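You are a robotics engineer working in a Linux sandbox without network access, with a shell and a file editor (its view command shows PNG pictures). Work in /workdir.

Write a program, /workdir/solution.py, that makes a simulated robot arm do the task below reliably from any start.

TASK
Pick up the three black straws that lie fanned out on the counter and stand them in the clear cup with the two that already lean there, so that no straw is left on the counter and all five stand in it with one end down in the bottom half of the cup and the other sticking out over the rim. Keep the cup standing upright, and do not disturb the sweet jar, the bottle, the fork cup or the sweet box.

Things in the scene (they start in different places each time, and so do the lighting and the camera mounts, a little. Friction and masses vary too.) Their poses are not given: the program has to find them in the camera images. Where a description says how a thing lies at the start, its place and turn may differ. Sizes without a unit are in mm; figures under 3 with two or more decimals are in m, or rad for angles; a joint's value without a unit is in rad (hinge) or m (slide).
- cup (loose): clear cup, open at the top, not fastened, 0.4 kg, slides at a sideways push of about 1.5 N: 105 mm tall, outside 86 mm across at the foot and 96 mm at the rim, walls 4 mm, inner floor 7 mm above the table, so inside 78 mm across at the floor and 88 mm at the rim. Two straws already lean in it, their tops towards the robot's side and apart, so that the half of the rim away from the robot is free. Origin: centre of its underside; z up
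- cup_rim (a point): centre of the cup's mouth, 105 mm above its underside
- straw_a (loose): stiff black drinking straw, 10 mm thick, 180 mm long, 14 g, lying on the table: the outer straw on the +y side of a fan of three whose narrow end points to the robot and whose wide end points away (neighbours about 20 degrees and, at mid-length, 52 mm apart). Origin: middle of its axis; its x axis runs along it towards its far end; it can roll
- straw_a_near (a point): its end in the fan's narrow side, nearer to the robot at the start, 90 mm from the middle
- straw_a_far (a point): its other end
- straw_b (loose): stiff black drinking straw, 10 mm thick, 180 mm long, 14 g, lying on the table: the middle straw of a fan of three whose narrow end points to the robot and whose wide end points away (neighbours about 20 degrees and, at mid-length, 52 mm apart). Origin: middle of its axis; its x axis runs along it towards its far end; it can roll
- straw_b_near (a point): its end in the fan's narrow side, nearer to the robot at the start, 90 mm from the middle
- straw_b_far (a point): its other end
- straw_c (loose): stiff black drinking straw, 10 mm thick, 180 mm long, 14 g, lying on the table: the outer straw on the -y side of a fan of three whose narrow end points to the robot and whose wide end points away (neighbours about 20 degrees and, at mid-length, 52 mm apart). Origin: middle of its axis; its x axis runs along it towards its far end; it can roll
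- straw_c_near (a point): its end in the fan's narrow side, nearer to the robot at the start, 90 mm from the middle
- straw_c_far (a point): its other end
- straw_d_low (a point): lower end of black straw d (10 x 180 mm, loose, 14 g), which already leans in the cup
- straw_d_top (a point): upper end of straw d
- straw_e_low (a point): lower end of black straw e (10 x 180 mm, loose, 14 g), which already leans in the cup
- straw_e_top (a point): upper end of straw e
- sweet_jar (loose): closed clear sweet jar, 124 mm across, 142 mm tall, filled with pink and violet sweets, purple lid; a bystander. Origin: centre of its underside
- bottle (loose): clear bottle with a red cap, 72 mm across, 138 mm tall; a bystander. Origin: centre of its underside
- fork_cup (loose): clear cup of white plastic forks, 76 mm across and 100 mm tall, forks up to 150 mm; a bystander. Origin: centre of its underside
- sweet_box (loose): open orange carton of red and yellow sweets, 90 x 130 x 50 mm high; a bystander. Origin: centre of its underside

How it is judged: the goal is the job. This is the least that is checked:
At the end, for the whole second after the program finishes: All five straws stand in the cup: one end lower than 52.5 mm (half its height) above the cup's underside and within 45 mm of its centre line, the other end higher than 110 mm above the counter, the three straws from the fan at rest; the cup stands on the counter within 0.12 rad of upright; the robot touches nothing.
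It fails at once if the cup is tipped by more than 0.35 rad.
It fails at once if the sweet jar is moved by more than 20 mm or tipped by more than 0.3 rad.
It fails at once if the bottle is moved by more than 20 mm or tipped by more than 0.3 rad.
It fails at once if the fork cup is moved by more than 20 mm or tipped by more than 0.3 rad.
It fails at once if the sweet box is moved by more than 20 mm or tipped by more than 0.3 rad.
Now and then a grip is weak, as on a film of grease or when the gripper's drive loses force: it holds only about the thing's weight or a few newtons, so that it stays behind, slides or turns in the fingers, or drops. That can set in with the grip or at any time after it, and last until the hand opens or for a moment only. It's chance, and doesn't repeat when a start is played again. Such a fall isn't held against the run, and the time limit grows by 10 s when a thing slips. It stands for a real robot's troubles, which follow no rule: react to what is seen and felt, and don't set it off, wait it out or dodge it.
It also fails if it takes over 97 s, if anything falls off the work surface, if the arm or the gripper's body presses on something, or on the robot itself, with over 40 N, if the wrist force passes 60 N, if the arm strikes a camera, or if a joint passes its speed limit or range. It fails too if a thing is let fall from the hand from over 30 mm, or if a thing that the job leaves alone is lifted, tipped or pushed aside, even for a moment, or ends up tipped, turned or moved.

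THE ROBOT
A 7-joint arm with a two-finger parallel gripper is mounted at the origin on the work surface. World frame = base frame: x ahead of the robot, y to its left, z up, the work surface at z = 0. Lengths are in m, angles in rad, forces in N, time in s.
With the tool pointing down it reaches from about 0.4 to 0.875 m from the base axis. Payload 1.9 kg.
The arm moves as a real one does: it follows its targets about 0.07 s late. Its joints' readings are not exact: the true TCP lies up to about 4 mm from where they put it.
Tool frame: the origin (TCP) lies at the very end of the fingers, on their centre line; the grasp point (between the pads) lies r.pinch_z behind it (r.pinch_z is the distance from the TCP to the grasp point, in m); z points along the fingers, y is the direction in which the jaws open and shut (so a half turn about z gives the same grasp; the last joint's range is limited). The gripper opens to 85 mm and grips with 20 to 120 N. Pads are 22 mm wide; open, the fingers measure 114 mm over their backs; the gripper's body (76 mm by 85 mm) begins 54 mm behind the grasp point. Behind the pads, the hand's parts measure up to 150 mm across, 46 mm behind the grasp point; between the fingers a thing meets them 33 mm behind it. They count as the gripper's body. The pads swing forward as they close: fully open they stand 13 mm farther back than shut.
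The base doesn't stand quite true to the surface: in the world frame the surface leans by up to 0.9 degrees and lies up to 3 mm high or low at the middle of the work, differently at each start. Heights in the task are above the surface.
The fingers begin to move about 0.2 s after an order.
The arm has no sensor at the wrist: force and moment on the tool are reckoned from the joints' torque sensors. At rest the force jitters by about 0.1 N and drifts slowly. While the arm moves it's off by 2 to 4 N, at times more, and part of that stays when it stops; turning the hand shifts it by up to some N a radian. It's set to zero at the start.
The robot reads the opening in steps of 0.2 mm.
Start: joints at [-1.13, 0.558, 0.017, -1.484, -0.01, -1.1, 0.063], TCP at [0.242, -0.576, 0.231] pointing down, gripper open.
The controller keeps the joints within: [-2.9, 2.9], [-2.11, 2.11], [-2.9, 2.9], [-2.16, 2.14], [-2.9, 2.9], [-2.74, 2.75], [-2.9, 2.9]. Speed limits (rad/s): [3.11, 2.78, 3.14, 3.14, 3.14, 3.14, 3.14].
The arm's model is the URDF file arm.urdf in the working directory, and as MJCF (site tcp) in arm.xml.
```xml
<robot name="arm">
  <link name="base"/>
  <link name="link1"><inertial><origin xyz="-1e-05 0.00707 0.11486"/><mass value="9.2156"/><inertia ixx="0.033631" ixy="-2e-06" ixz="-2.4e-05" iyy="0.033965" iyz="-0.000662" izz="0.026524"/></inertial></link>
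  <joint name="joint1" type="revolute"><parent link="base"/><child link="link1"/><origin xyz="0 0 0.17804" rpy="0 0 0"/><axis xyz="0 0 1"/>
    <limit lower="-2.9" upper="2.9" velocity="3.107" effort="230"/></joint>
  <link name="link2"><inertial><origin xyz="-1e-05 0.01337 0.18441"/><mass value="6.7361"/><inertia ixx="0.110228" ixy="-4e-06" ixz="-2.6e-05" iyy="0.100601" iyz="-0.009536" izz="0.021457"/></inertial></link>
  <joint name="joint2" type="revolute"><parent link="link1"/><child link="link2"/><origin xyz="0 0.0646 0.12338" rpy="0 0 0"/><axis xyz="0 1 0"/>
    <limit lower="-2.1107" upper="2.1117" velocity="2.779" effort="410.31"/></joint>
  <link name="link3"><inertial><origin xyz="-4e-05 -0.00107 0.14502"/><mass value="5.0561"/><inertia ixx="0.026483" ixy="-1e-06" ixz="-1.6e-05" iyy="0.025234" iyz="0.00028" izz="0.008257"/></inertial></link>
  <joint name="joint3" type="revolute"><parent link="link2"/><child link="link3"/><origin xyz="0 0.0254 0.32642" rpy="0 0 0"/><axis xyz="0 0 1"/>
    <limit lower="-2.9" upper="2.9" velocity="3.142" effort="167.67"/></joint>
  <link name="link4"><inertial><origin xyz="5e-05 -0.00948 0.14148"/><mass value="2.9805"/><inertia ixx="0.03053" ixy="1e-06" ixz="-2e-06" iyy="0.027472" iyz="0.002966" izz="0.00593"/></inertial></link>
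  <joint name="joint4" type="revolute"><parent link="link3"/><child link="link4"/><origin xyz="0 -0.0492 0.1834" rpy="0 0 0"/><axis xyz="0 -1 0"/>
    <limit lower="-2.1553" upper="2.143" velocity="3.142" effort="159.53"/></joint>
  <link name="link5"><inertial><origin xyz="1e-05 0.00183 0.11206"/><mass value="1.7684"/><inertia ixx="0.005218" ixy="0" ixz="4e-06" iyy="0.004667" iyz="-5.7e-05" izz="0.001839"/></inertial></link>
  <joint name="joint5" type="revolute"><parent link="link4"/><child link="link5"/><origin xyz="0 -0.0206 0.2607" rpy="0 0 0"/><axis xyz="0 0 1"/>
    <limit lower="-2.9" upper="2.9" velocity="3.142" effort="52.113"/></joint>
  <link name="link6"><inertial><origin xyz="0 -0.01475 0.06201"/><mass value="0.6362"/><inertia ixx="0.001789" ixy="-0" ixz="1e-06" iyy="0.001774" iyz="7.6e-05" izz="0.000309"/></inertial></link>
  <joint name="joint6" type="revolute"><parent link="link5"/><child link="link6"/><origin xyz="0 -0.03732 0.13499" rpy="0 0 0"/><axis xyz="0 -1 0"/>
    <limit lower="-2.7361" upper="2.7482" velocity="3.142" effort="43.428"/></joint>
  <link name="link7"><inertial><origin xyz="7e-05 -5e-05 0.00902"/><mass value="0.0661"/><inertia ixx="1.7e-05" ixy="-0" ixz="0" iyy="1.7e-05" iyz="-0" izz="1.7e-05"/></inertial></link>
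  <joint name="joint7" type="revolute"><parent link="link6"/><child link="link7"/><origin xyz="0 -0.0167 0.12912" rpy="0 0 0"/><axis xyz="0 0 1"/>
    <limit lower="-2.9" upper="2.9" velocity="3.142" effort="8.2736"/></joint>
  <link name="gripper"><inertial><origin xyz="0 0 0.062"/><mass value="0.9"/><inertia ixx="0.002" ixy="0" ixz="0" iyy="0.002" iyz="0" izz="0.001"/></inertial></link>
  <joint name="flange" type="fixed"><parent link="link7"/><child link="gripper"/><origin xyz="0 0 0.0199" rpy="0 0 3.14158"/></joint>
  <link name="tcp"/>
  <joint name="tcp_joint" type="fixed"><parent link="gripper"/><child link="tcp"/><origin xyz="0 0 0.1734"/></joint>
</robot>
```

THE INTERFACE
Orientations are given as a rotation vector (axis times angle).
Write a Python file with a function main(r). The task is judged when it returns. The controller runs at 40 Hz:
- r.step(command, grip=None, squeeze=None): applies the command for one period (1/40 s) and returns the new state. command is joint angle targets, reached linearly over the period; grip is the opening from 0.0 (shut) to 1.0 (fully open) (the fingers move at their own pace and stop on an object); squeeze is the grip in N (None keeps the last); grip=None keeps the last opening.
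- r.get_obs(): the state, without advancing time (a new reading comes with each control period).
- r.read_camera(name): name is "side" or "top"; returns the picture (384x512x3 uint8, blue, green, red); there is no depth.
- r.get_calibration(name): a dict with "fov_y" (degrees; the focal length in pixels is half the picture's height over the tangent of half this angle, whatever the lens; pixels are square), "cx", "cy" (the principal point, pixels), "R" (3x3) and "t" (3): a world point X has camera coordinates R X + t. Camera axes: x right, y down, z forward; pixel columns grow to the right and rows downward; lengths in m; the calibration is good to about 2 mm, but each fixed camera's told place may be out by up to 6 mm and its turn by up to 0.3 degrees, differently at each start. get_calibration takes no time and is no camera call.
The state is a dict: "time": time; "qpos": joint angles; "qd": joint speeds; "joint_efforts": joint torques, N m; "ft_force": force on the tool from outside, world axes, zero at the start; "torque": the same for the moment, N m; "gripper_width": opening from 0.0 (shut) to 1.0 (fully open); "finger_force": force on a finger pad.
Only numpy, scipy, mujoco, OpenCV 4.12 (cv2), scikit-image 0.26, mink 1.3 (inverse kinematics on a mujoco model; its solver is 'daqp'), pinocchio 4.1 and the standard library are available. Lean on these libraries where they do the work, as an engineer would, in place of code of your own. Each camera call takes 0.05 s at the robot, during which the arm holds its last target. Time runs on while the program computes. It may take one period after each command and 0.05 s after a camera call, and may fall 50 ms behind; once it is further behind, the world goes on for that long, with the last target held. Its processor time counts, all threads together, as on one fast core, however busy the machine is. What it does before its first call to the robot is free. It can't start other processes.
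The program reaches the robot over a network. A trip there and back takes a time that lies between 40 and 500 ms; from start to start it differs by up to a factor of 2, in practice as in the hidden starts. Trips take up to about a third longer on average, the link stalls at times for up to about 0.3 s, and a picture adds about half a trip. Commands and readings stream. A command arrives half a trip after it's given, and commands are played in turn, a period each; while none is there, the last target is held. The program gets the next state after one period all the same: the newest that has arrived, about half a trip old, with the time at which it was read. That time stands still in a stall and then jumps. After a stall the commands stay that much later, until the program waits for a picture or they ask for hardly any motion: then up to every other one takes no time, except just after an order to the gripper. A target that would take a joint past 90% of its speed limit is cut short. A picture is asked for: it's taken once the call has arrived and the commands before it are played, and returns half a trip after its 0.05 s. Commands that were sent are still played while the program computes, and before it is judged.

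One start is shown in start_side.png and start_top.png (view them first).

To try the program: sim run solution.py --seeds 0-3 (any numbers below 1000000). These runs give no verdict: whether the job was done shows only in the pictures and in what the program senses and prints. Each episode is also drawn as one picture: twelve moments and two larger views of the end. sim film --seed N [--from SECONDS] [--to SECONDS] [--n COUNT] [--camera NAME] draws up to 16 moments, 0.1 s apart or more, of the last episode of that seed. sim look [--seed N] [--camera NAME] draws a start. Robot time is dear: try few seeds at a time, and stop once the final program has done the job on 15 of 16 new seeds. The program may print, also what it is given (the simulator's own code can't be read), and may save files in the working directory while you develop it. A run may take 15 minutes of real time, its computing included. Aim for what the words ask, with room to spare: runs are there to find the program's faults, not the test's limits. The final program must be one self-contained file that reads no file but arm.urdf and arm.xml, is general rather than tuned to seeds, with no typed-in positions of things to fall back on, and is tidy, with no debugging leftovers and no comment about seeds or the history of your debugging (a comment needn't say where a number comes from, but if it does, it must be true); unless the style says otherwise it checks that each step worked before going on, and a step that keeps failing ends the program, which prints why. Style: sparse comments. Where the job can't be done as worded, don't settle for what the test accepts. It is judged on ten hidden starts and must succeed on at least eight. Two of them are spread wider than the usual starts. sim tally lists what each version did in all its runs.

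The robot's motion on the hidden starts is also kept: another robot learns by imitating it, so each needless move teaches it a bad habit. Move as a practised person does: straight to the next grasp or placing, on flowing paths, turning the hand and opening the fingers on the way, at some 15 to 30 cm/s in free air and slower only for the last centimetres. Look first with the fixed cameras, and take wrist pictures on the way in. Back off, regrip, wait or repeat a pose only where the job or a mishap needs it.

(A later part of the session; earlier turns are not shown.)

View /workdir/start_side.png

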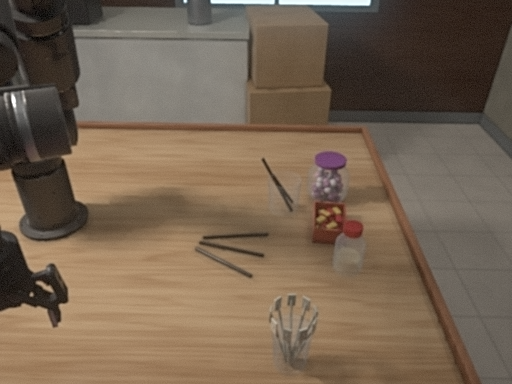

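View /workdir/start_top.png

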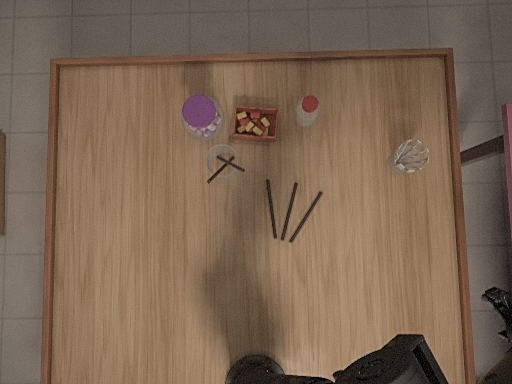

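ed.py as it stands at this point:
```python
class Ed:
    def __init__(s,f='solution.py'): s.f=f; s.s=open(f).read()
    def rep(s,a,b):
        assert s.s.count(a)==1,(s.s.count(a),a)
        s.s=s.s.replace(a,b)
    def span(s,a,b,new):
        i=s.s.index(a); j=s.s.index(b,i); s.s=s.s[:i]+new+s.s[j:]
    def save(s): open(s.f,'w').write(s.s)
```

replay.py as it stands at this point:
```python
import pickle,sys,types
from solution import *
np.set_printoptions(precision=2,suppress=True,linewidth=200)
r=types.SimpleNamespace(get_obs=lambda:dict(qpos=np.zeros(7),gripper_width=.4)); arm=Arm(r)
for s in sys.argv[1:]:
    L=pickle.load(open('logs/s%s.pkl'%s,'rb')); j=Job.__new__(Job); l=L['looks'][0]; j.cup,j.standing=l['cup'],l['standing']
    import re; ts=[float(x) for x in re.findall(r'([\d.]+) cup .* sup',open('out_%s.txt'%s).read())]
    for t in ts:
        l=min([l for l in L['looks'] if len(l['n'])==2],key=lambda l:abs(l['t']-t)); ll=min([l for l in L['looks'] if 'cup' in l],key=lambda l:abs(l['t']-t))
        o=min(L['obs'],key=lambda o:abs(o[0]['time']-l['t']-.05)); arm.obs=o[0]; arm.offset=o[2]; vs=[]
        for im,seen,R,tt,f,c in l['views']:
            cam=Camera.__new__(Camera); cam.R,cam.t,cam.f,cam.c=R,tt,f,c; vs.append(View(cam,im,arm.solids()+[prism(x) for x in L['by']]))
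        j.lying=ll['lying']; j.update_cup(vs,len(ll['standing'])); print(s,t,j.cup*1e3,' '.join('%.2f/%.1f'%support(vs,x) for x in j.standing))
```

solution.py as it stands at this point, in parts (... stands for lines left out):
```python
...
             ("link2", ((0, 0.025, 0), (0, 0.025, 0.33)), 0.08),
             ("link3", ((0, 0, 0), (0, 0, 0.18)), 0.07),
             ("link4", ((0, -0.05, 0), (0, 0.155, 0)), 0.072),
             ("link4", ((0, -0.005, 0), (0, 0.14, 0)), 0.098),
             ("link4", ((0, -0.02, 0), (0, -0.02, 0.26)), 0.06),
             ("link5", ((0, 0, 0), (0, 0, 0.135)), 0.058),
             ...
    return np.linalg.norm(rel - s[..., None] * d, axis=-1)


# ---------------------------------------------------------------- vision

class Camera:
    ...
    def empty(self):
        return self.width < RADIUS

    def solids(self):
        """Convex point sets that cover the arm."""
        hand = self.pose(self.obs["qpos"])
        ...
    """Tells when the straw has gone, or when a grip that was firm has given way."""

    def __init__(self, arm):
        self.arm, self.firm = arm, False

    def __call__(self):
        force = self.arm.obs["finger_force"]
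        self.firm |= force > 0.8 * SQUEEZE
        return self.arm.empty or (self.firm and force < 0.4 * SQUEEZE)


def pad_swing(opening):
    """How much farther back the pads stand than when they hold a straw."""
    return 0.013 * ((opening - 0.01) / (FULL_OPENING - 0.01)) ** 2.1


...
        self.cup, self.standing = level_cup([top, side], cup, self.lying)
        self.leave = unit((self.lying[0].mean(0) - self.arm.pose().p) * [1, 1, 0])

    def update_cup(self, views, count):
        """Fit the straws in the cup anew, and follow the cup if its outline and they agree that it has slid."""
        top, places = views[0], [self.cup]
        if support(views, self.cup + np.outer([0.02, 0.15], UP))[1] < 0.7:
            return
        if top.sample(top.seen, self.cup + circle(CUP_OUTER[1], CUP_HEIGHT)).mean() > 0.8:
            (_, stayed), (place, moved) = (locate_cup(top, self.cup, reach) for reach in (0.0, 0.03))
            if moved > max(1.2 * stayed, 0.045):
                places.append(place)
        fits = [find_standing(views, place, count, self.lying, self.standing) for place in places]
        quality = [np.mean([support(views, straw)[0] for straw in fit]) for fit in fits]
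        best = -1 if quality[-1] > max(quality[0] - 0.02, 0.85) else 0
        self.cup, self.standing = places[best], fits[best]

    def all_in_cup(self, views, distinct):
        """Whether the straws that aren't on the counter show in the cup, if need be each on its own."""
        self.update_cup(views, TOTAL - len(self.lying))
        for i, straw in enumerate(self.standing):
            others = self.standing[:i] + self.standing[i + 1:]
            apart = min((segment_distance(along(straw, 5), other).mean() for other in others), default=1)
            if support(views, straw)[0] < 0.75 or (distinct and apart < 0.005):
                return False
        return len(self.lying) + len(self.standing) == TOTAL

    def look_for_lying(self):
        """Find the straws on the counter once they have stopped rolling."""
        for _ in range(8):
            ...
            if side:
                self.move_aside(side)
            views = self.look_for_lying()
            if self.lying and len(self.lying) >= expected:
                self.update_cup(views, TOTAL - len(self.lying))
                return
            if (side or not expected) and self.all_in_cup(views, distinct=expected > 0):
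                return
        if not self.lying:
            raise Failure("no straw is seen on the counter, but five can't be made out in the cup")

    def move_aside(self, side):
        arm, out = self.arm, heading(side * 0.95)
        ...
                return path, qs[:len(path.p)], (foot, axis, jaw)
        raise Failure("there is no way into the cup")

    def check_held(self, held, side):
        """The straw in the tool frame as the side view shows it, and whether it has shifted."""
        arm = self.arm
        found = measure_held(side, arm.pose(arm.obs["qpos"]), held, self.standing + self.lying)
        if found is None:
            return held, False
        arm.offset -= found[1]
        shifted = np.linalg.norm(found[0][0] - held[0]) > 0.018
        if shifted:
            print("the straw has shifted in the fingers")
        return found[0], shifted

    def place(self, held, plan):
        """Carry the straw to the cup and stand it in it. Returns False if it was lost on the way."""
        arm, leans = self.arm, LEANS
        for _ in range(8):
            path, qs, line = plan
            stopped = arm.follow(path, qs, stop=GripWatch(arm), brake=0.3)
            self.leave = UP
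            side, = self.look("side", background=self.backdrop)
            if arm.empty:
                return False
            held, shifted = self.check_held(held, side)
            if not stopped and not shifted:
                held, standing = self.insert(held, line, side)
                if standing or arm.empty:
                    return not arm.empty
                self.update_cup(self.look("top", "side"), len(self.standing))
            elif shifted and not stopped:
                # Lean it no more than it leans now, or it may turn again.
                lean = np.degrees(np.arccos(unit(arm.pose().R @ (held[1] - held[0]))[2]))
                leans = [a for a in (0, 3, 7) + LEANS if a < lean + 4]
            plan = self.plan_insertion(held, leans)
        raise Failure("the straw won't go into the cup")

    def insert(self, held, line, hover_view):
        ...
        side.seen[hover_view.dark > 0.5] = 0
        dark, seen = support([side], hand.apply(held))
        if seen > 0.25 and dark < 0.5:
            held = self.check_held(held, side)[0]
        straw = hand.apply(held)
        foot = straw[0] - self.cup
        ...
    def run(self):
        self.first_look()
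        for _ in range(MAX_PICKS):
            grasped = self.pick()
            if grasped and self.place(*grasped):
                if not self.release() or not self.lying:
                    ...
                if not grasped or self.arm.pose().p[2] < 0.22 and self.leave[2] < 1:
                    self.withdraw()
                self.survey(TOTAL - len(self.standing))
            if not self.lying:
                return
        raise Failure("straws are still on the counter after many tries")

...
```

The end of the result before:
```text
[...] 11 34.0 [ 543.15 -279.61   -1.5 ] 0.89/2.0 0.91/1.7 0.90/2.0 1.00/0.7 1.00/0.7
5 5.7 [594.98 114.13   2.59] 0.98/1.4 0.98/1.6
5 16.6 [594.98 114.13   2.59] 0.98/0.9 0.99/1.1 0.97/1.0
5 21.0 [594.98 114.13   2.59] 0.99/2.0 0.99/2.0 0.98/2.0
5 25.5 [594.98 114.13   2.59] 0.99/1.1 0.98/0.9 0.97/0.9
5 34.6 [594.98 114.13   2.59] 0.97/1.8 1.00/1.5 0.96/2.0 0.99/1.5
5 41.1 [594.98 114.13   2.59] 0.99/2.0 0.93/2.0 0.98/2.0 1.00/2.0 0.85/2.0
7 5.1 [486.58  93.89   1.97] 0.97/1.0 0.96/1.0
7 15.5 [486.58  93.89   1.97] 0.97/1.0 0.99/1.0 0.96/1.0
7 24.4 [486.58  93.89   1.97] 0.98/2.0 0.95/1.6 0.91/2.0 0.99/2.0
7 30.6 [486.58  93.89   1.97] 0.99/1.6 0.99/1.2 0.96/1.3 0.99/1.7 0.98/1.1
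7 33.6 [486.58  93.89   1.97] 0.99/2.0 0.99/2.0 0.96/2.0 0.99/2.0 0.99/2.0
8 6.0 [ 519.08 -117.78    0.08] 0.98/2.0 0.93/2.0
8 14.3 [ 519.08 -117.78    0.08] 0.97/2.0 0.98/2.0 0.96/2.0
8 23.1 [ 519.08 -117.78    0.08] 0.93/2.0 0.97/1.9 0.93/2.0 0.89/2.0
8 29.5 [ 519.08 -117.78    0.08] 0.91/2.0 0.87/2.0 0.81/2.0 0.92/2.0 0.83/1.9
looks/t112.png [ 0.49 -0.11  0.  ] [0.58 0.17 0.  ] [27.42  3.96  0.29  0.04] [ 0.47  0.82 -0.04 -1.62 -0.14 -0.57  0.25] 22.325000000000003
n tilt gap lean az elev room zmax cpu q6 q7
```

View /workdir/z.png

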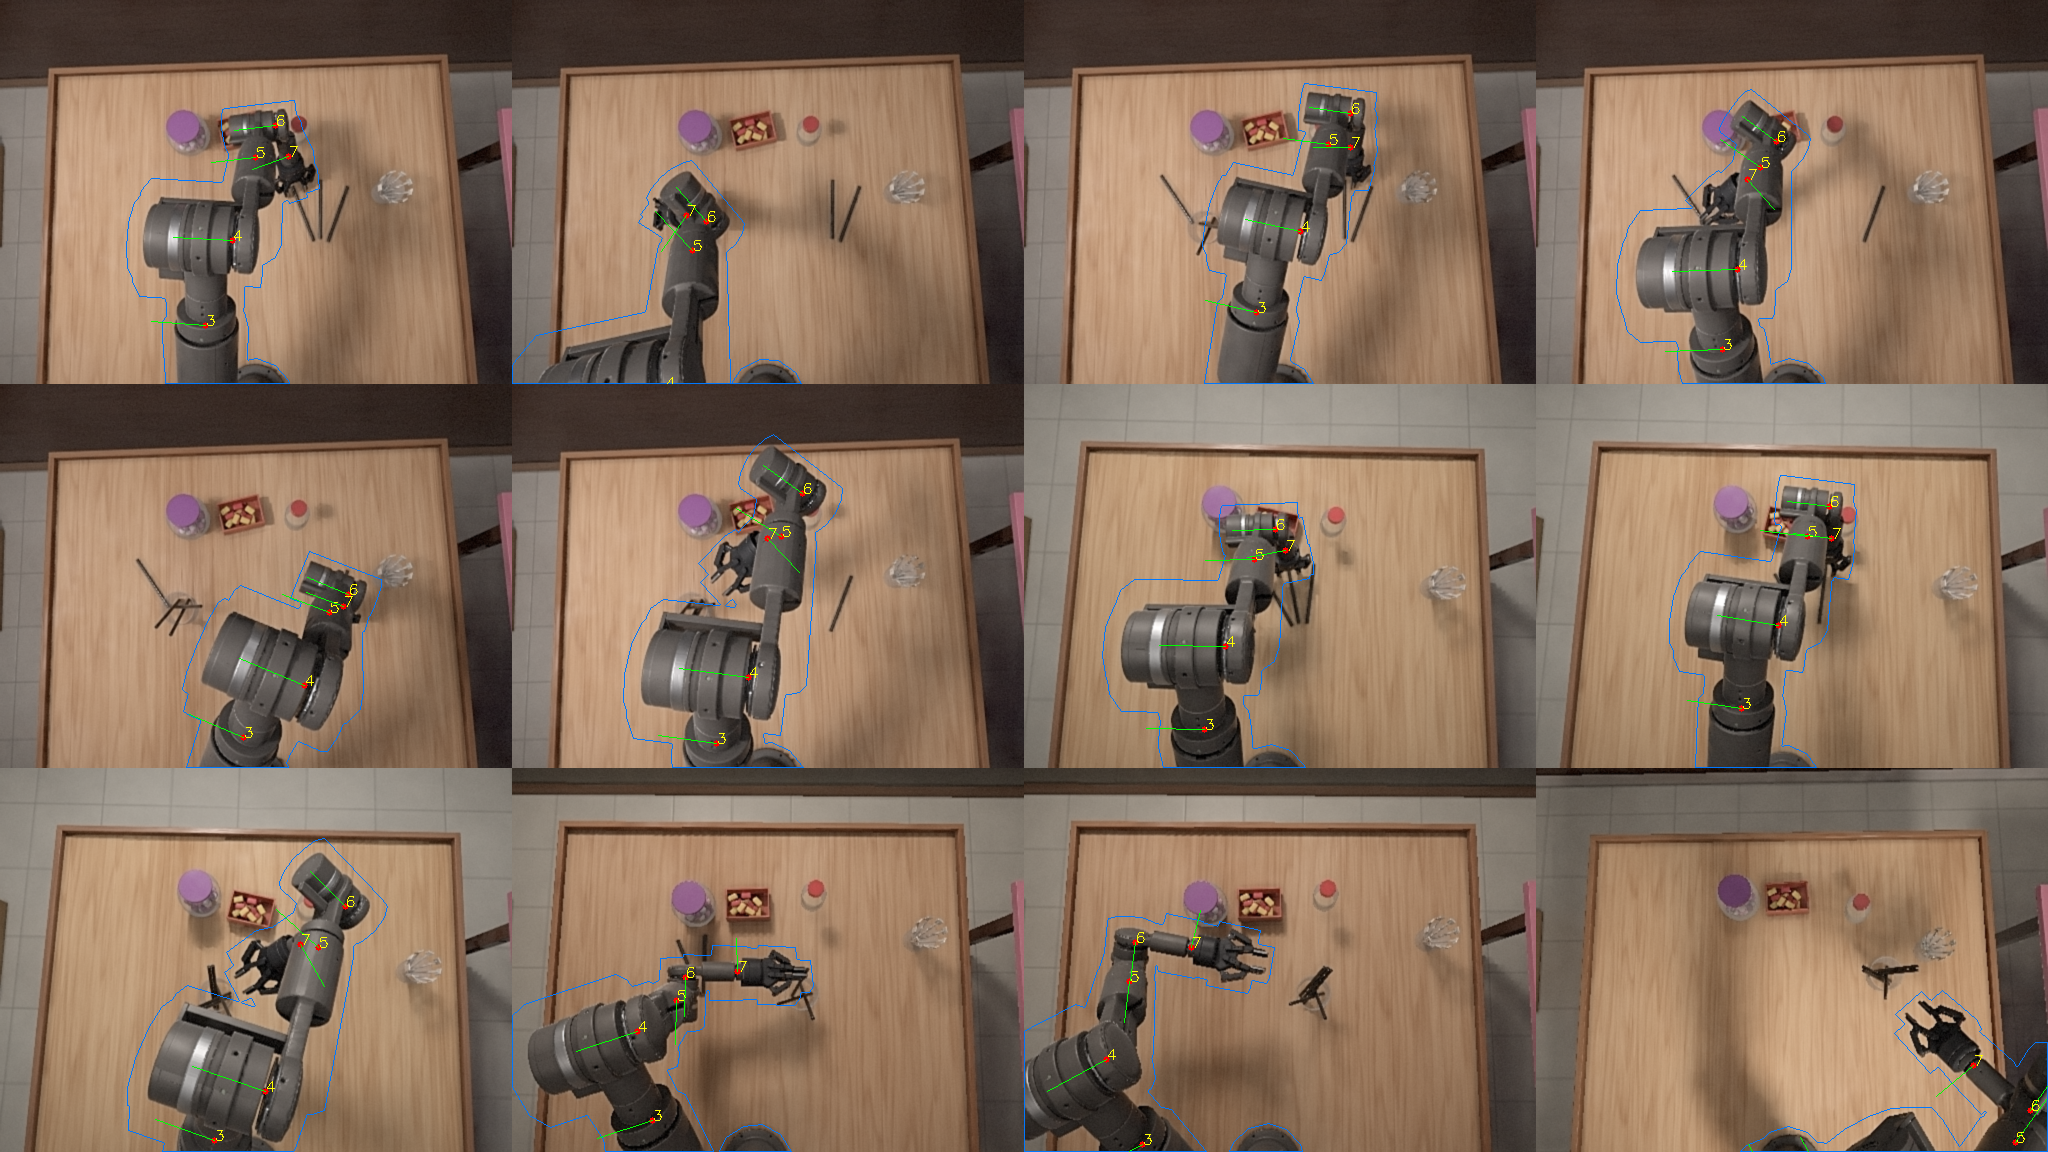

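```bash
cd /workdir; export OMP_NUM_THREADS=1 OPENBLAS_NUM_THREADS=1; python3 - <<'E'
from ed import Ed
e=Ed()
e.rep('(0, 0.14, 0)), 0.098)','(0, 0.13, 0)), 0.092)')
e.span("    def update_cup","    def all_in_cup",'''    def update_cup(self, views, count):
        """Fit the straws in the cup anew, and follow the cup if it has slid."""
        top = views[0]
        if support(views, self.cup + np.outer([0.02, 0.15], UP))[1] < 0.7:
            return

        def fit(place):
            straws = find_standing(views, place, count, self.lying, self.standing)
            return np.mean([support(views, straw)[0] for straw in straws]), place, straws

        best = fit(self.cup)
        if top.sample(top.seen, self.cup + circle(CUP_OUTER[1], CUP_HEIGHT)).mean() > 0.8:
            (_, stayed), (place, moved) = (locate_cup(top, self.cup, reach) for reach in (0.0, 0.03))
            places, bar = [place] if moved > max(1.2 * stayed, 0.045) else [], best[0] - 0.02
        else:
            places, bar = self.cup + circle(0.015, 0, 8) if best[0] < 0.75 else [], best[0] + 0.1
        rival = max(map(fit, places), key=lambda result: result[0], default=best)
        _, self.cup, self.standing = rival if rival[0] > max(bar, 0.85) else best

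''')
e.span("    def look_for_lying","            if self.lying and len(self.lying) >= expected",'''    def look_for_lying(self, likely):
        """Find the straws on the counter once they lie still. The side view may vouch for `likely` ones."""
        for _ in range(8):
            views = self.look("top", "side")
            found = [s for s in find_lying(views[0], TOTAL - 1, self.cup) if support(views, s)[0] > 0.65]
            for straw in likely:
                straw = track_lying(views, straw, found + self.standing)
                if straw is not None and all(separation(straw, other) > 0.008 for other in found):
                    dark, seen = support(views, straw)
                    found += [straw] if dark > 0.88 and seen > 0.85 else []
            self.lying = found
            again = found and self.look("top", "side")
            if all(support(again, s)[0] > 0.85 * support(views, s)[0] for s in found):
                break
        return views

    def survey(self, expected, likely=()):
        """Find the straws on the counter, moving the arm out of the way if any is unaccounted for."""
        near = 1 if self.arm.pose().p[1] > 0 else -1
        self.touched = None
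        for side in (0, near, -near):
            if side:
                self.move_aside(side)
            views = self.look_for_lying(() if side else likely)
''')
e.rep("min((segment_distance(along(straw, 5), other).mean() for other in others), default=1)","min((separation(straw, other) for other in others), default=1)")
e.rep("# ---------------------------------------------------------------- vision",'''def separation(straw, other):
    return segment_distance(along(straw, 5), other).mean()


# ---------------------------------------------------------------- vision''')
e.rep("        self.arm, self.firm = arm, False\n","        self.arm, self.was_firm = arm, arm.firm\n")
e.span('        force = self.arm.obs["finger_force"]\n',"\n\ndef pad_swing",'''        self.was_firm |= self.arm.firm
        return self.arm.empty or (self.was_firm and self.arm.obs["finger_force"] < 0.4 * SQUEEZE)
''')
e.rep('''    def solids(self):''','''    @property
    def firm(self):
        return self.obs["finger_force"] > 0.8 * SQUEEZE

    def solids(self):''')
e.span("    def check_held","            if not stopped and not shifted",'''    def check_held(self, held, side):
        """The straw in the tool frame as the side view shows it, if it does."""
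        arm = self.arm
        found = measure_held(side, arm.pose(arm.obs["qpos"]), held, self.standing + self.lying)
        if found is None:
            return held
        arm.offset -= found[1]
        return found[0]

    def watch_held(self, held):
        """Look at the straw in the hand, and again if it is loosely held and still moving."""
        for _ in range(4):
            side, = self.look("side", background=self.backdrop)
            if self.arm.empty:
                break
            before, held = held, self.check_held(held, side)
            if self.arm.firm or np.linalg.norm(held[0] - before[0]) < 0.006:
                break
        return held, side

    def place(self, held, plan):
        """Carry the straw to the cup and stand it in it. Returns False if it was lost on the way."""
        arm, leans = self.arm, LEANS
        for _ in range(8):
            path, qs, line = plan
            stopped = arm.follow(path, qs, stop=GripWatch(arm), brake=0.3)
            self.leave = UP
            before, (held, side) = held, self.watch_held(held)
            if arm.empty:
                return False
            shifted = np.linalg.norm(held[0] - before[0]) > 0.018
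            if shifted:
                print("the straw has shifted in the fingers")
''')
e.rep("self.check_held(held, side)[0]","self.check_held(held, side)")
e.span("            grasped = self.pick()","            if not self.lying:\n                return\n        raise",'''            before = list(self.lying)
            grasped = self.pick()
            if grasped and self.place(*grasped):
                if not self.release() or not self.lying:
                    self.withdraw()
                    self.survey(len(self.lying))
            else:
                print("the straw has dropped" if grasped else "the grasp missed")
                self.let_go()
                self.survey(TOTAL - len(self.standing), before if grasped else ())
''')
e.save()
E
python3 replay.py 106 | head -3; cat solution.py | sed -n '1,60p;395,1100p'
```

```text
106 5.3 [505.04 217.7   -1.25] 0.97/1.0 0.99/1.0
106 14.4 [505.04 217.7   -1.25] 0.61/1.3 0.61/1.3 0.61/1.3
106 23.8 [498.64 197.    -1.25] 0.99/1.0 0.96/1.0 0.95/1.0 0.89/1.0
"""Stand the straws that lie on the counter in the cup, using the two fixed cameras."""
from dataclasses import dataclass
from itertools import product

import cv2
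import mink
import mujoco
import numpy as np
from scipy.interpolate import CubicSpline
from scipy.ndimage import gaussian_filter1d
from scipy.optimize import least_squares
from scipy.spatial.transform import Rotation
from scipy.special import comb, expit

cv2.setNumThreads(1)

DT = 1 / 40
UP = np.array([0.0, 0.0, 1.0])
LENGTH, RADIUS = 0.180, 0.005
CUP_HEIGHT, CUP_FLOOR = 0.105, 0.007
CUP_INNER = (0.039, 0.044)  # radius at the floor and at the rim
CUP_OUTER = (0.043, 0.048)
TO_MOVE, TOTAL = 3, 5
WORK_AREA = ((0.25, 0.95), (-0.56, 0.56))

FULL_OPENING, RELEASE_OPENING = 0.085, 0.034
PAD_HALF = 0.011
SQUEEZE = 35.0
SHOULDER_HEIGHT, UPPER_ARM, FOREARM = 0.301, 0.510, 0.396
WRIST_LENGTH, WRIST_OFFSET = 0.322, 0.054
PATH_ROOM = 0.022
TABLE_GAP = 0.0018  # between the fingers and the counter in a grasp
FOOT_GAP = 0.011  # between a straw and the cup's floor when it is let go
HOVER = 0.120  # of a straw above that place when it is checked
LEANS = (12, 17, 22, 27, 32)  # degrees from upright at which a straw may go in
FREE_SPEED, INSERT_SPEED, TOUCH_SPEED = 0.28, 0.12, 0.011
ACCELERATION = 0.8
JOINT_SPEED = np.array([1.0, 1.0, 1.0, 1.2, 1.4, 1.4, 1.6])
JOINT_ACCELERATION = np.array([2.5, 2.5, 2.5, 3.0, 5.0, 5.0, 6.0])
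MAX_PICKS = 7

# Cylinders that cover the arm: link, ends in its frame, radius.
WRIST_HOUSING = ("link6", ((0, -0.05, 0), (0, 0.12, 0)), 0.058)
ARM_SHAPE = (("link1", ((0, 0, -0.178), (0, 0, 0.2)), 0.11),
             ("link2", ((0, 0.025, 0), (0, 0.025, 0.33)), 0.08),
             ("link3", ((0, 0, 0), (0, 0, 0.18)), 0.07),
             ("link4", ((0, -0.05, 0), (0, 0.155, 0)), 0.072),
             ("link4", ((0, -0.005, 0), (0, 0.13, 0)), 0.092),
             ("link4", ((0, -0.02, 0), (0, -0.02, 0.26)), 0.06),
             ("link5", ((0, 0, 0), (0, 0, 0.135)), 0.058),
             WRIST_HOUSING,
             ("link6", ((0, -0.017, 0), (0, -0.017, 0.16)), 0.045))


class Failure(Exception):
    pass


def unit(v):
    return v / np.linalg.norm(v, axis=-1, keepdims=True)

def level_cup(views, cup, lying):
    """The counter leans, so take the cup's height from the feet of the straws in it."""
    straws = find_standing(views, cup, TOTAL - TO_MOVE, lying)
    straws = [refine_standing(views, cup, s, [*lying, *straws[:i], *straws[i + 1:]], 0.05)
              for i, s in enumerate(straws)]
    z = np.clip(0.7 * (np.mean([s[0, 2] for s in straws]) - CUP_FLOOR - 0.004), -0.005, 0.005)
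    top = views[0].cam
    return top.on_plane(top.project(cup + CUP_HEIGHT * UP), z + CUP_HEIGHT) - CUP_HEIGHT * UP, straws


def track_lying(views, straw, others):
    """Where a lying straw is now, if it has only rolled a little; None if it has gone."""
    if support(views, straw)[1] < 0.5:
        return straw
    angle = np.arctan2(*(straw[1] - straw[0])[1::-1])
    half = heading(angle + np.linspace(-0.3, 0.3, 21)) * LENGTH / 2
    shifts = disc(0.03, 0.003)
    trials = ((straw.mean(0) + shifts)[:, None, None] + np.stack([-half, half], 1)).reshape(-1, 2, 3)
    points = along(trials, 16, 0.02, 0.98)
    score = sum(v.sample(v.evidence(others), points).mean(1) for v in views)
    moved = np.linalg.norm(trials - straw, axis=2).mean(1)
    best = refine_lying(views, trials[np.argmax(score - 10 * moved)], others)
    return best if support(views, best)[0] > 0.75 else None


def turned_in_hand(held, pitch, slide):
    """A held straw (tool frame, foot first) after sliding along itself and turning between the pads."""
    axis = unit(held[1] - held[0])
    pivot = held[0] - axis * (held[0] @ axis)
    pitch, slide = np.broadcast_arrays(pitch, slide)
    p = held - pivot + slide[..., None, None] * axis
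    c, s = np.cos(pitch)[..., None], np.sin(pitch)[..., None]
    return pivot + np.stack([c * p[..., 0] + s * p[..., 2], p[..., 1], c * p[..., 2] - s * p[..., 0]], -1)


def measure_held(side, pose, held, others):
    """The straw's place in the hand and the hand's error of position; None if it can't be seen."""
    pitch, slide = (a.ravel() for a in np.meshgrid(np.radians(np.arange(-90, 91, 1.0)), np.arange(-0.03, 0.091, 0.004)))
    shifts = np.arange(-0.012, 0.0121, 0.002)
    straws = pose.apply(turned_in_hand(held, pitch, slide))
    layer = side.evidence(others)
    size = np.linalg.norm(np.diff(side.cam.project(straws), axis=1)[:, 0], axis=1)
    points = along(straws, 14, 0.02, 0.8)
    score = np.array([side.sample(layer, points + d * side.cam.R[0]).mean(1) * size for d in shifts])
    score -= 2 * np.minimum(np.abs(pitch) / 0.1, 1) + np.minimum(np.abs(slide) / 0.02, 1) + (shifts[:, None] / 0.008) ** 2
    i, j = np.unravel_index(score.argmax(), score.shape)
    slipped = abs(pitch[j]) > 0.06 or abs(slide[j]) > 0.015
    # Millimetres of hand error (3) and of slide, and hundredths of a radian of turn.
    spread = np.array([5.0, 2.0, 1.5, 40.0, 60.0] if slipped else [5.0, 2.0, 1.5, 5.0, 1.0])

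    def model(x):
        return [pose.apply(turned_in_hand(held, x[4] * 0.01, x[3] * 1e-3)) + x[:3] * 1e-3]

    start = np.r_[shifts[i] * side.cam.R[0] * 1e3, slide[j] * 1e3, pitch[j] * 100]
    x = fit_straws([side], model, start, lambda x: 0.8 * x / spread, others)
    dark, seen = support([side], model(x)[0])
    if dark < 0.6 or seen < 0.25:
        return None
    return turned_in_hand(held, x[4] * 0.01, x[3] * 1e-3), x[:3] * 1e-3


# -------------------------------------------------------------- planning

@dataclass
class Pose:
    """One pose of the tool, or a stack of them."""
    p: np.ndarray
    R: np.ndarray

    def __getitem__(self, i):
        return Pose(self.p[i], self.R[i])

    def apply(self, points):
        return points @ np.swapaxes(self.R, -1, -2) + self.p[..., None, :]

    def local(self, points):
        return (points - self.p[..., None, :]) @ self.R

    def moved(self, shift):
        return Pose(self.p + shift, self.R)


def hand_boxes(opening):
    """Fingers, linkage, body and wrist as (centre's z, half sizes) in the tool frame."""
    return [(-0.022, (0.011, opening / 2 + 0.015, 0.022)),
            (-0.082, (0.020, 0.058 + 0.2 * opening, 0.042)),
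            (-0.124, (0.039, 0.044, 0.052)),
            (-0.210, (0.045, 0.045, 0.035)),
            (-0.315, (0.075, 0.075, 0.070))]


class Obstacles:
    """Points on the things in the scene, each padded by the room to leave round it."""

    def __init__(self, bystanders, cup, standing, lying=()):
        parts = [(outline + z * UP, 0.012) for outline, height in bystanders
                 for z in np.arange(height, 0.02, -0.04)]
        parts += [(cup + circle(CUP_OUTER[1], z), 0.004) for z in (0.035, 0.07, CUP_HEIGHT)]
        parts += [(along(s, 8, 0.55), RADIUS) for s in standing]
        parts += [(along(s, 16), RADIUS) for s in lying]
        self.points = np.vstack([p for p, _ in parts]).astype(np.float32)
        self.pad = np.concatenate([np.full(len(p), pad, np.float32) for p, pad in parts])

    def from_hand(self, poses, opening):
        local = poses.local(self.points).astype(np.float32)
        x, y, z = np.abs(local[..., 0]), np.abs(local[..., 1]), local[..., 2]
        gap = np.inf
        for centre, (a, b, c) in hand_boxes(opening):
            dx, dy, dz = x - a, y - b, np.abs(z - centre) - c
            outside = np.sqrt(np.maximum(dx, 0) ** 2 + np.maximum(dy, 0) ** 2 + np.maximum(dz, 0) ** 2)
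            gap = np.minimum(gap, outside + np.minimum(np.maximum(np.maximum(dx, dy), dz), 0))
        return (gap - self.pad).min(-1)

    def from_straw(self, straws):
        gap = (segment_distance(self.points, straws[:, None]) - self.pad).min(-1)
        return np.minimum(gap, straws[:, :, 2].min(1)) - RADIUS


def smoothstep(s):
    s = np.clip(s, 0, 1)
    return s * s * (3 - 2 * s)


def bezier(control, n):
    s, k = np.linspace(0, 1, n)[:, None], np.arange(control.shape[-2])
    return (comb(k[-1], k) * s ** k * (1 - s) ** k[::-1]) @ control


def curve(start, goal, via=(), turn=(0.0, 1.0), n=24):
    """A Bezier curve; the hand turns during the given part of it."""
    p, s = bezier(np.array([start.p, *via, goal.p]), n), np.linspace(0, 1, n)[:, None]
    rotation = Rotation.from_matrix(start.R.T @ goal.R).as_rotvec()
    share = smoothstep((s - turn[0]) / (turn[1] - turn[0]))
    return Pose(p, start.R @ Rotation.from_rotvec(share * rotation).as_matrix())


def join(first, second):
    return Pose(np.vstack([first.p, second.p[1:]]), np.vstack([first.R, second.R[1:]]))


def route(start, leave, goal, enter, obstacles, opening, held=None):
    """A short curve with room to spare that leaves along `leave` and comes in from `enter`, or None."""
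    scale = min(1.0, 0.3 + np.linalg.norm(goal.p - start.p) / 0.25)
    shapes = []
    for out, back, rise, inward in product((0.07, 0.13, 0.21), (0.05, 0.11, 0.19), (0, 0.08, 0.18),
                                           (0, 0.14, -0.14, -0.3)):
        a, b = start.p + scale * out * leave, goal.p + scale * back * enter
        middle = (a + b) / 2
        shapes.append([start.p, a, middle + rise * UP - inward * unit(middle * [1, 1, 0]), b, goal.p])
    points = bezier(np.array(shapes), 24)
    points = points[np.argsort(np.linalg.norm(np.diff(points, axis=1), axis=2).sum(1))]
    turnings = np.array([curve(start, goal, turn=turn).R for turn in ((0.1, 0.95), (0.35, 1.0), (0.0, 0.7))])
    followable = reachable(Pose(points[:, None], turnings), slack=0.016)[..., 2:-2].all(-1)

    def shortfall(p, gap):
        # Less room will do close to an end of the path that has less itself.
        near_ends = [gap[i] + 0.15 * np.linalg.norm(p - p[i], axis=1) - 0.003 for i in (0, -1)]
        return np.max(np.minimum(PATH_ROOM, np.minimum(*near_ends)) - gap)

    best, least = None, 0.015
    for i, j in np.argwhere(followable):
        path = Pose(points[i], turnings[j])
        short = -1 if held is None else shortfall(path.p, obstacles.from_straw(path.apply(held)))
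        if short < least:
            short = max(short, shortfall(path.p, obstacles.from_hand(path, opening)))
        if short <= 0.002:
            return path
        if short < least:
            best, least = path, short - 0.002
    return best


def reachable(poses, lift=0.0, slack=0.0):
    """A quick test that the wrist is within reach and well bent."""
    tool = poses.R[..., 2]
    wrist = end = poses.p - WRIST_LENGTH * tool + (lift - SHOULDER_HEIGHT) * UP
    for _ in range(2):
        distance = np.linalg.norm(end, axis=-1, keepdims=True)
        line = end / distance
        cos = np.clip((distance ** 2 + FOREARM ** 2 - UPPER_ARM ** 2) / (2 * distance * FOREARM), -1, 1)
        forearm = cos * line - np.sqrt(1 - cos ** 2) * unit(UP - line * line[..., 2:])
        end = wrist + WRIST_OFFSET * unit(np.cross(forearm, tool))
    bent = (forearm * tool).sum(-1) < np.cos(0.55 - 12 * slack)
    return (distance[..., 0] > 0.482 - slack) & (distance[..., 0] < 0.872 + slack) & bent


def grasp_options(straw, obstacles, jaw_sign, widest):
    """Grasps near one end of a lying straw as (cost, pose, opening, straw with its foot first), the best first.

    The hand leans towards the end that will be on top, so that it needn't lie flat over the cup.
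    """
    options = []
    tilt, inset = (a.ravel() for a in np.meshgrid(np.radians([25, 20, 15, 10, 5, 0, -6]), [0.021, 0.028, 0.038, 0.048]))
    for ends in (straw, straw[::-1]):
        e = unit(ends[1] - ends[0])
        outward = e @ unit(ends[1] * [1, 1, 0])
        jaw = np.cross(UP, e) * jaw_sign * (1 if outward > -0.2 else -1)
        z = -np.cos(tilt)[:, None] * UP - np.sin(tilt)[:, None] * e
        R = np.stack([np.cross(jaw, z), np.broadcast_to(jaw, z.shape), z], -1)
        p = (ends[1] - inset[:, None] * e) * [1, 1, 0] + (PAD_HALF * np.abs(np.sin(tilt)) + TABLE_GAP)[:, None] * UP
        poses = Pose(p, R)
        for opening in (widest, widest - 0.008, 0.024):
            gap = obstacles.from_hand(poses, opening)
            cost = (np.maximum(0.006 - gap, 0) * 2500 - tilt * 20 + np.abs(inset - 0.028) * 450
                    + (widest - opening) * 500 + 15 * max(0.3 - outward, 0))
            options += [(cost[i], poses[i], opening, ends) for i in np.nonzero(reachable(poses) & (gap > -0.003))[0]]
    return sorted(options, key=lambda option: option[0])


def line_gap(feet, axes, straws):
    """Room left round a straw pushed along each line into a cup at the origin."""
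    mouths = feet + axes * ((CUP_HEIGHT - feet[:, 2]) / axes[:, 2])[:, None]
    gap = np.minimum(CUP_INNER[0] - RADIUS - np.hypot(*feet[:, :2].T),
                     CUP_INNER[1] - RADIUS / axes[:, 2] - np.hypot(*mouths[:, :2].T))
    for straw in straws:
        a, b = straw[0] - feet, straw[1] - feet
        a, b = (v - axes * (v * axes).sum(1, keepdims=True) for v in (a, b))
        gap = np.minimum(gap, segment_distance(0.0, np.stack([a, b], 1)) - 2 * RADIUS)
    return gap


def pose_for_line(held, foot, axis, jaw):
    """The hand's pose that puts the held straw on a line, its jaws as near to `jaw` as can be."""
    jaw = unit(jaw - axis * (jaw * axis).sum(-1, keepdims=True))
    own, y = unit(held[1] - held[0]), np.array([0.0, 1.0, 0.0])
    R = np.stack([axis, jaw, np.cross(axis, jaw)], -1) @ np.array([own, y, np.cross(own, y)])
    return Pose(foot - R @ held[0], R)


def insertion_options(held, hand, cup, standing, obstacles, side_cam, jaw_sign, leans):
    """Ways into the cup between the straws in it as (foot, axis, jaw), the best first."""
    spots = disc(0.029, 0.003) + (CUP_FLOOR + FOOT_GAP) * UP
    lean, bearing = (a.ravel() for a in np.meshgrid(np.radians(leans), np.radians(np.arange(0, 360, 10))))
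    axes = np.sin(lean)[:, None] * heading(bearing) + np.cos(lean)[:, None] * UP
    gap = line_gap(np.tile(spots, (len(axes), 1)), np.repeat(axes, len(spots), 0),
                   [s - cup for s in standing]).reshape(len(axes), -1)
    feet, gap = cup + spots[gap.argmax(1)], gap.max(1)

    spin = np.radians([-60, -40, -20, 0, 20, 40, 60])
    feet, axes, gap = (np.repeat(a, len(spin), 0) for a in (feet, axes, gap))
    facing = (bearing[:, None] + spin).ravel()
    own = unit(held[1] - held[0])
    jaws = np.cross(UP, heading(facing)) * -np.sign(own[0])
    poses = pose_for_line(held, feet, axes, jaws)
    steepness = np.arcsin(-poses.R[:, 2, 2])
    turn = np.arccos(np.clip((np.einsum("nij,ij->n", poses.R, hand.R) - 1) / 2, -1, 1))
    # A straw that turns between the pads must show it to the side camera.
    showing = np.abs(poses.R[:, :, 1] @ unit(cup + 0.2 * UP - side_cam.place))
    score = (1e3 * np.minimum(gap, 0.011) + 4 * np.minimum(steepness, 0.9) - 1.5 * turn
             - 10 * np.maximum(0.35 - showing, 0))
    # The last joint's range limits how far the hand can swing round from pointing outwards.
< truncated lines 316-465 >
....interp(at, np.arange(len(targets)), column) for column in targets.T]))

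    def shift_to(self, goal, speed=0.1):
        path = curve(self.pose(), goal, n=5)
        qs = self.solve(path)
        if qs is None:
            raise Failure("the arm can't make a small correction")
        self.follow(path, qs, speed)


class Feeler:
    """Tells when the force along a direction has risen above its recent level."""

    def __init__(self, arm, direction, threshold):
        self.arm, self.direction, self.threshold = arm, direction, threshold
        self.history, self.touched = [], False

    def __call__(self):
        self.history.append(self.arm.obs["ft_force"] @ self.direction)
        self.touched = self.history[-1] - np.median(self.history[-14:-3] or self.history[:1]) > self.threshold
        return self.touched


class GripWatch:
    """Tells when the straw has gone, or when a grip that was firm has given way."""

    def __init__(self, arm):
        self.arm, self.was_firm = arm, arm.firm

    def __call__(self):
        self.was_firm |= self.arm.firm
        return self.arm.empty or (self.was_firm and self.arm.obs["finger_force"] < 0.4 * SQUEEZE)


def pad_swing(opening):
    """How much farther back the pads stand than when they hold a straw."""
    return 0.013 * ((opening - 0.01) / (FULL_OPENING - 0.01)) ** 2.1


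# ------------------------------------------------------------------ task

class Job:
    def __init__(self, r):
        self.r = r
        self.arm = Arm(r)
        self.cams = {name: Camera(r.get_calibration(name)) for name in ("top", "side")}
        self.bystanders, self.lying, self.standing, self.snags = [], [], [], []
        self.cup = self.backdrop = None
        self.touched = None  # where the height of the counter was last felt
        self.centred = False
        self.leave = UP  # the way in which the hand has to set off
        hand = self.arm.pose()
        self.jaw_sign = np.sign(hand.R[:, 1] @ np.cross(UP, hand.p))

    def look(self, *names, background=None):
        images = [self.r.read_camera(name) for name in names]
        self.arm.obs = self.r.get_obs()
        solids = self.arm.solids() + ([] if background else [prism(thing) for thing in self.bystanders])
        return [View(self.cams[name], image, solids, background) for name, image in zip(names, images)]

    def obstacles(self):
        return Obstacles(self.bystanders, self.cup, self.standing, self.lying)

    def first_look(self):
        top, side = self.look("top", "side")
        self.backdrop = side
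        self.bystanders = find_bystanders(top)
        side.hide(map(prism, self.bystanders))
        self.arm.tops = np.vstack([outline + height * UP for outline, height in self.bystanders])
        self.lying = find_lying(top, TO_MOVE)
        if len(self.lying) < TO_MOVE:
            raise Failure(f"only {len(self.lying)} straws were found on the counter")
        cup = find_cup(top, self.lying)
        # The cameras' errors are alike in size, so go halfway along the axis that both see.
        self.arm.offset[0] = align_side(side, self.lying)[0] / 2
        self.cup, self.standing = level_cup([top, side], cup, self.lying)
        self.leave = unit((self.lying[0].mean(0) - self.arm.pose().p) * [1, 1, 0])

    def update_cup(self, views, count):
        """Fit the straws in the cup anew, and follow the cup if it has slid."""
        top = views[0]
        if support(views, self.cup + np.outer([0.02, 0.15], UP))[1] < 0.7:
            return

        def fit(place):
            straws = find_standing(views, place, count, self.lying, self.standing)
            return np.mean([support(views, straw)[0] for straw in straws]), place, straws

        best = fit(self.cup)
        if top.sample(top.seen, self.cup + circle(CUP_OUTER[1], CUP_HEIGHT)).mean() > 0.8:
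            (_, stayed), (place, moved) = (locate_cup(top, self.cup, reach) for reach in (0.0, 0.03))
            places, bar = [place] if moved > max(1.2 * stayed, 0.045) else [], best[0] - 0.02
        else:
            places, bar = self.cup + circle(0.015, 0, 8) if best[0] < 0.75 else [], best[0] + 0.1
        rival = max(map(fit, places), key=lambda result: result[0], default=best)
        _, self.cup, self.standing = rival if rival[0] > max(bar, 0.85) else best

    def all_in_cup(self, views, distinct):
        """Whether the straws that aren't on the counter show in the cup, if need be each on its own."""
        self.update_cup(views, TOTAL - len(self.lying))
        for i, straw in enumerate(self.standing):
            others = self.standing[:i] + self.standing[i + 1:]
            apart = min((separation(straw, other) for other in others), default=1)
            if support(views, straw)[0] < 0.75 or (distinct and apart < 0.005):
                return False
        return len(self.lying) + len(self.standing) == TOTAL

    def look_for_lying(self, likely):
        """Find the straws on the counter once they lie still. The side view may vouch for `likely` ones."""
        for _ in range(8):
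            views = self.look("top", "side")
            found = [s for s in find_lying(views[0], TOTAL - 1, self.cup) if support(views, s)[0] > 0.65]
            for straw in likely:
                straw = track_lying(views, straw, found + self.standing)
                if straw is not None and all(separation(straw, other) > 0.008 for other in found):
                    dark, seen = support(views, straw)
                    found += [straw] if dark > 0.88 and seen > 0.85 else []
            self.lying = found
            again = found and self.look("top", "side")
            if all(support(again, s)[0] > 0.85 * support(views, s)[0] for s in found):
                break
        return views

    def survey(self, expected, likely=()):
        """Find the straws on the counter, moving the arm out of the way if any is unaccounted for."""
        near = 1 if self.arm.pose().p[1] > 0 else -1
        self.touched = None
        for side in (0, near, -near):
            if side:
                self.move_aside(side)
            views = self.look_for_lying(() if side else likely)
            if self.lying and len(self.lying) >= expected:
                self.update_cup(views, TOTAL - len(self.lying))
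                return
            if (side or not expected) and self.all_in_cup(views, distinct=expected > 0):
                return
        if not self.lying:
            raise Failure("no straw is seen on the counter, but five can't be made out in the cup")

    def move_aside(self, side):
        arm, out = self.arm, heading(side * 0.95)
        jaw = np.cross(UP, out) * self.jaw_sign
        start, goal = arm.pose(), Pose(0.52 * out + 0.26 * UP, np.stack([np.cross(jaw, -UP), jaw, -UP], -1))
        path = route(start, self.leave, goal, unit(start.p - goal.p + 0.1 * UP), self.obstacles(), 0.05)
        qs = path and arm.solve(path)
        if qs is not None:
            arm.follow(path, qs)
            self.leave = UP

    def plan_grasp(self, standing):
        """The way to just above a straw, or None. Straws by the cup or with little room go first."""
        arm, choices = self.arm, []
        for i, straw in enumerate(self.lying):
            obstacles = Obstacles(self.bystanders, self.cup, standing, self.lying[:i] + self.lying[i + 1:])
            options = grasp_options(straw, obstacles, self.jaw_sign, 0.038 if self.centred else 0.046)
            if options:
                cost, grasp = options[0][:2]
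                to_cup = np.linalg.norm(grasp.p - self.cup)
                rank = (cost > 11) - 0.1 * (to_cup < 0.16) + 0.1 * to_cup + grasp.R[2, 2]
                choices.append((rank, i, obstacles, options))
        for _, i, obstacles, options in sorted(choices, key=lambda choice: choice[0]):
            for _, grasp, opening, straw in options[:4] + options[4::12]:
                doubt = 0.012 if self.touched is None else 0.004 + 0.016 * np.linalg.norm(grasp.p - self.touched)
                above, start = grasp.moved(0.03 * UP), grasp.moved((doubt - TABLE_GAP - pad_swing(opening)) * UP)
                path = route(arm.pose(), self.leave, above, UP, obstacles, opening)
                path = path and join(path, curve(above, start, n=5))
                qs = path and arm.solve(path)
                if qs is not None:
                    return i, straw, grasp, opening, path, qs
        return None

    def pick(self):
        """Grasp a lying straw. Returns it in the tool frame and the plan for it, or None if the grasp missed."""
        arm = self.arm
        # As a last resort the hand may brush the straws that stick out of the cup.
        way = self.plan_grasp(self.standing) or self.plan_grasp([])
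        if not way:
            raise Failure("no straw on the counter can be reached")
        i, straw, grasp, opening, path, qs = way
        arm.follow(path, qs, slow=0.012, opening=opening)
        self.leave = UP
        height = arm.touch_down(0.026)
        if height is None:
            raise Failure("the fingers didn't find the counter")
        arm.offset[2] += height + pad_swing(opening) * -grasp.R[2, 2] + TABLE_GAP - grasp.p[2]
        arm.rise_to(grasp.p[2], opening=0.0)

        del self.lying[i]
        self.update_cup(self.look("top", "side"), len(self.standing))
        plan = self.plan_insertion(grasp.local(straw), LEANS)
        if not arm.hold(1.0, lambda: arm.width < 2.4 * RADIUS) or arm.empty:
            arm.offset[2] = 0.0  # what the fingers felt may have been a straw
            return None
        self.touched = grasp.p
        hand = arm.pose(arm.obs["qpos"])
        held = hand.local(straw) * [1, 0, 1]
        if not self.centred:
            self.centre_on(hand.apply(held), hand.R[:, 1])
        return held, plan

    def centre_on(self, straw, jaw):
        """The jaws have pushed the straw to their middle; how far shows the cameras' error across it."""
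        side, = self.look("side")
        if abs(jaw @ side.cam.R[0]) > 0.8 or support([side], straw)[1] < 0.4:
            return
        others = self.lying + self.standing
        shifts = np.arange(-0.018, 0.0181, 0.001)
        score = side.sample(side.evidence(others), along(straw, 24) + shifts[:, None, None] * jaw).mean(1)
        x = fit_straws([side], lambda x: [straw + x[0] * 1e-3 * jaw], shifts[[score.argmax()]] * 1e3,
                       lambda x: 0.1 * x, others)
        if support([side], straw + x[0] * 1e-3 * jaw)[0] > 0.7:
            self.arm.offset -= x[0] * 1e-3 * jaw
            self.centred = True

    def plan_insertion(self, held, leans):
        arm, obstacles = self.arm, self.obstacles()
        hand = arm.pose()
        options = insertion_options(held, hand, self.cup, self.standing + self.snags, obstacles,
                                    self.cams["side"], self.jaw_sign, leans)
        for foot, axis, jaw in options[:12] + options[12::10]:
            home = pose_for_line(held, foot, axis, jaw)
            hover = home.moved(axis * HOVER / axis[2])
            path = route(hand, self.leave, hover, axis, obstacles, 0.012, held)
            qs = path and arm.solve(join(path, curve(hover, home, n=4)))
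            if qs is not None and np.abs(qs[-4:, 6]).max() < 2.7:
                return path, qs[:len(path.p)], (foot, axis, jaw)
        raise Failure("there is no way into the cup")

    def check_held(self, held, side):
        """The straw in the tool frame as the side view shows it, if it does."""
        arm = self.arm
        found = measure_held(side, arm.pose(arm.obs["qpos"]), held, self.standing + self.lying)
        if found is None:
            return held
        arm.offset -= found[1]
        return found[0]

    def watch_held(self, held):
        """Look at the straw in the hand, and again if it is loosely held and still moving."""
        for _ in range(4):
            side, = self.look("side", background=self.backdrop)
            if self.arm.empty:
                break
            before, held = held, self.check_held(held, side)
            if self.arm.firm or np.linalg.norm(held[0] - before[0]) < 0.006:
                break
        return held, side

    def place(self, held, plan):
        """Carry the straw to the cup and stand it in it. Returns False if it was lost on the way."""
        arm, leans = self.arm, LEANS
        for _ in range(8):
            path, qs, line = plan
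            stopped = arm.follow(path, qs, stop=GripWatch(arm), brake=0.3)
            self.leave = UP
            before, (held, side) = held, self.watch_held(held)
            if arm.empty:
                return False
            shifted = np.linalg.norm(held[0] - before[0]) > 0.018
            if shifted:
                print("the straw has shifted in the fingers")
            if not stopped and not shifted:
                held, standing = self.insert(held, line, side)
                if standing or arm.empty:
                    return not arm.empty
                self.update_cup(self.look("top", "side"), len(self.standing))
            elif shifted and not stopped:
                # Lean it no more than it leans now, or it may turn again.
                lean = np.degrees(np.arccos(unit(arm.pose().R @ (held[1] - held[0]))[2]))
                leans = [a for a in (0, 3, 7) + LEANS if a < lean + 4]
            plan = self.plan_insertion(held, leans)
        raise Failure("the straw won't go into the cup")

    def insert(self, held, line, hover_view):
        """Slide the straw down the line, or else back out. Returns it in the tool frame, and whether it is in."""
        arm = self.arm
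        axis, home = line[1], pose_for_line(held, *line)
        hover = home.moved(axis * HOVER / axis[2])
        entry = hover.moved(-0.02 * axis)
        path = join(curve(arm.pose(), entry, [hover.p - 0.008 * axis], n=5), curve(entry, home, n=7))
        qs = arm.solve(path)
        if qs is None:
            return held, False
        feel, watch = Feeler(arm, axis, 5.0), GripWatch(arm)
        arm.follow(path, qs, INSERT_SPEED, 0.015, stop=lambda: feel() or watch())
        if feel.touched:
            arm.shift_to(arm.pose(arm.obs["qpos"]).moved(0.003 * axis))
        side, = self.look("side", background=self.backdrop)
        hand = arm.pose(arm.obs["qpos"])
        self.leave = unit(0.7 * UP - hand.R[:, 2])
        if arm.empty:
            return held, False

        # Go by what is new since the straw hung over the cup.
        side.seen[hover_view.dark > 0.5] = 0
        dark, seen = support([side], hand.apply(held))
        if seen > 0.25 and dark < 0.5:
            held = self.check_held(held, side)
        straw = hand.apply(held)
        foot = straw[0] - self.cup
        if foot[2] < 0.031 and np.hypot(*foot[:2]) < CUP_OUTER[0]:
            self.standing.append(straw)
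            self.snags = []
            return held, True
        print("the straw hasn't reached the bottom of the cup")
```

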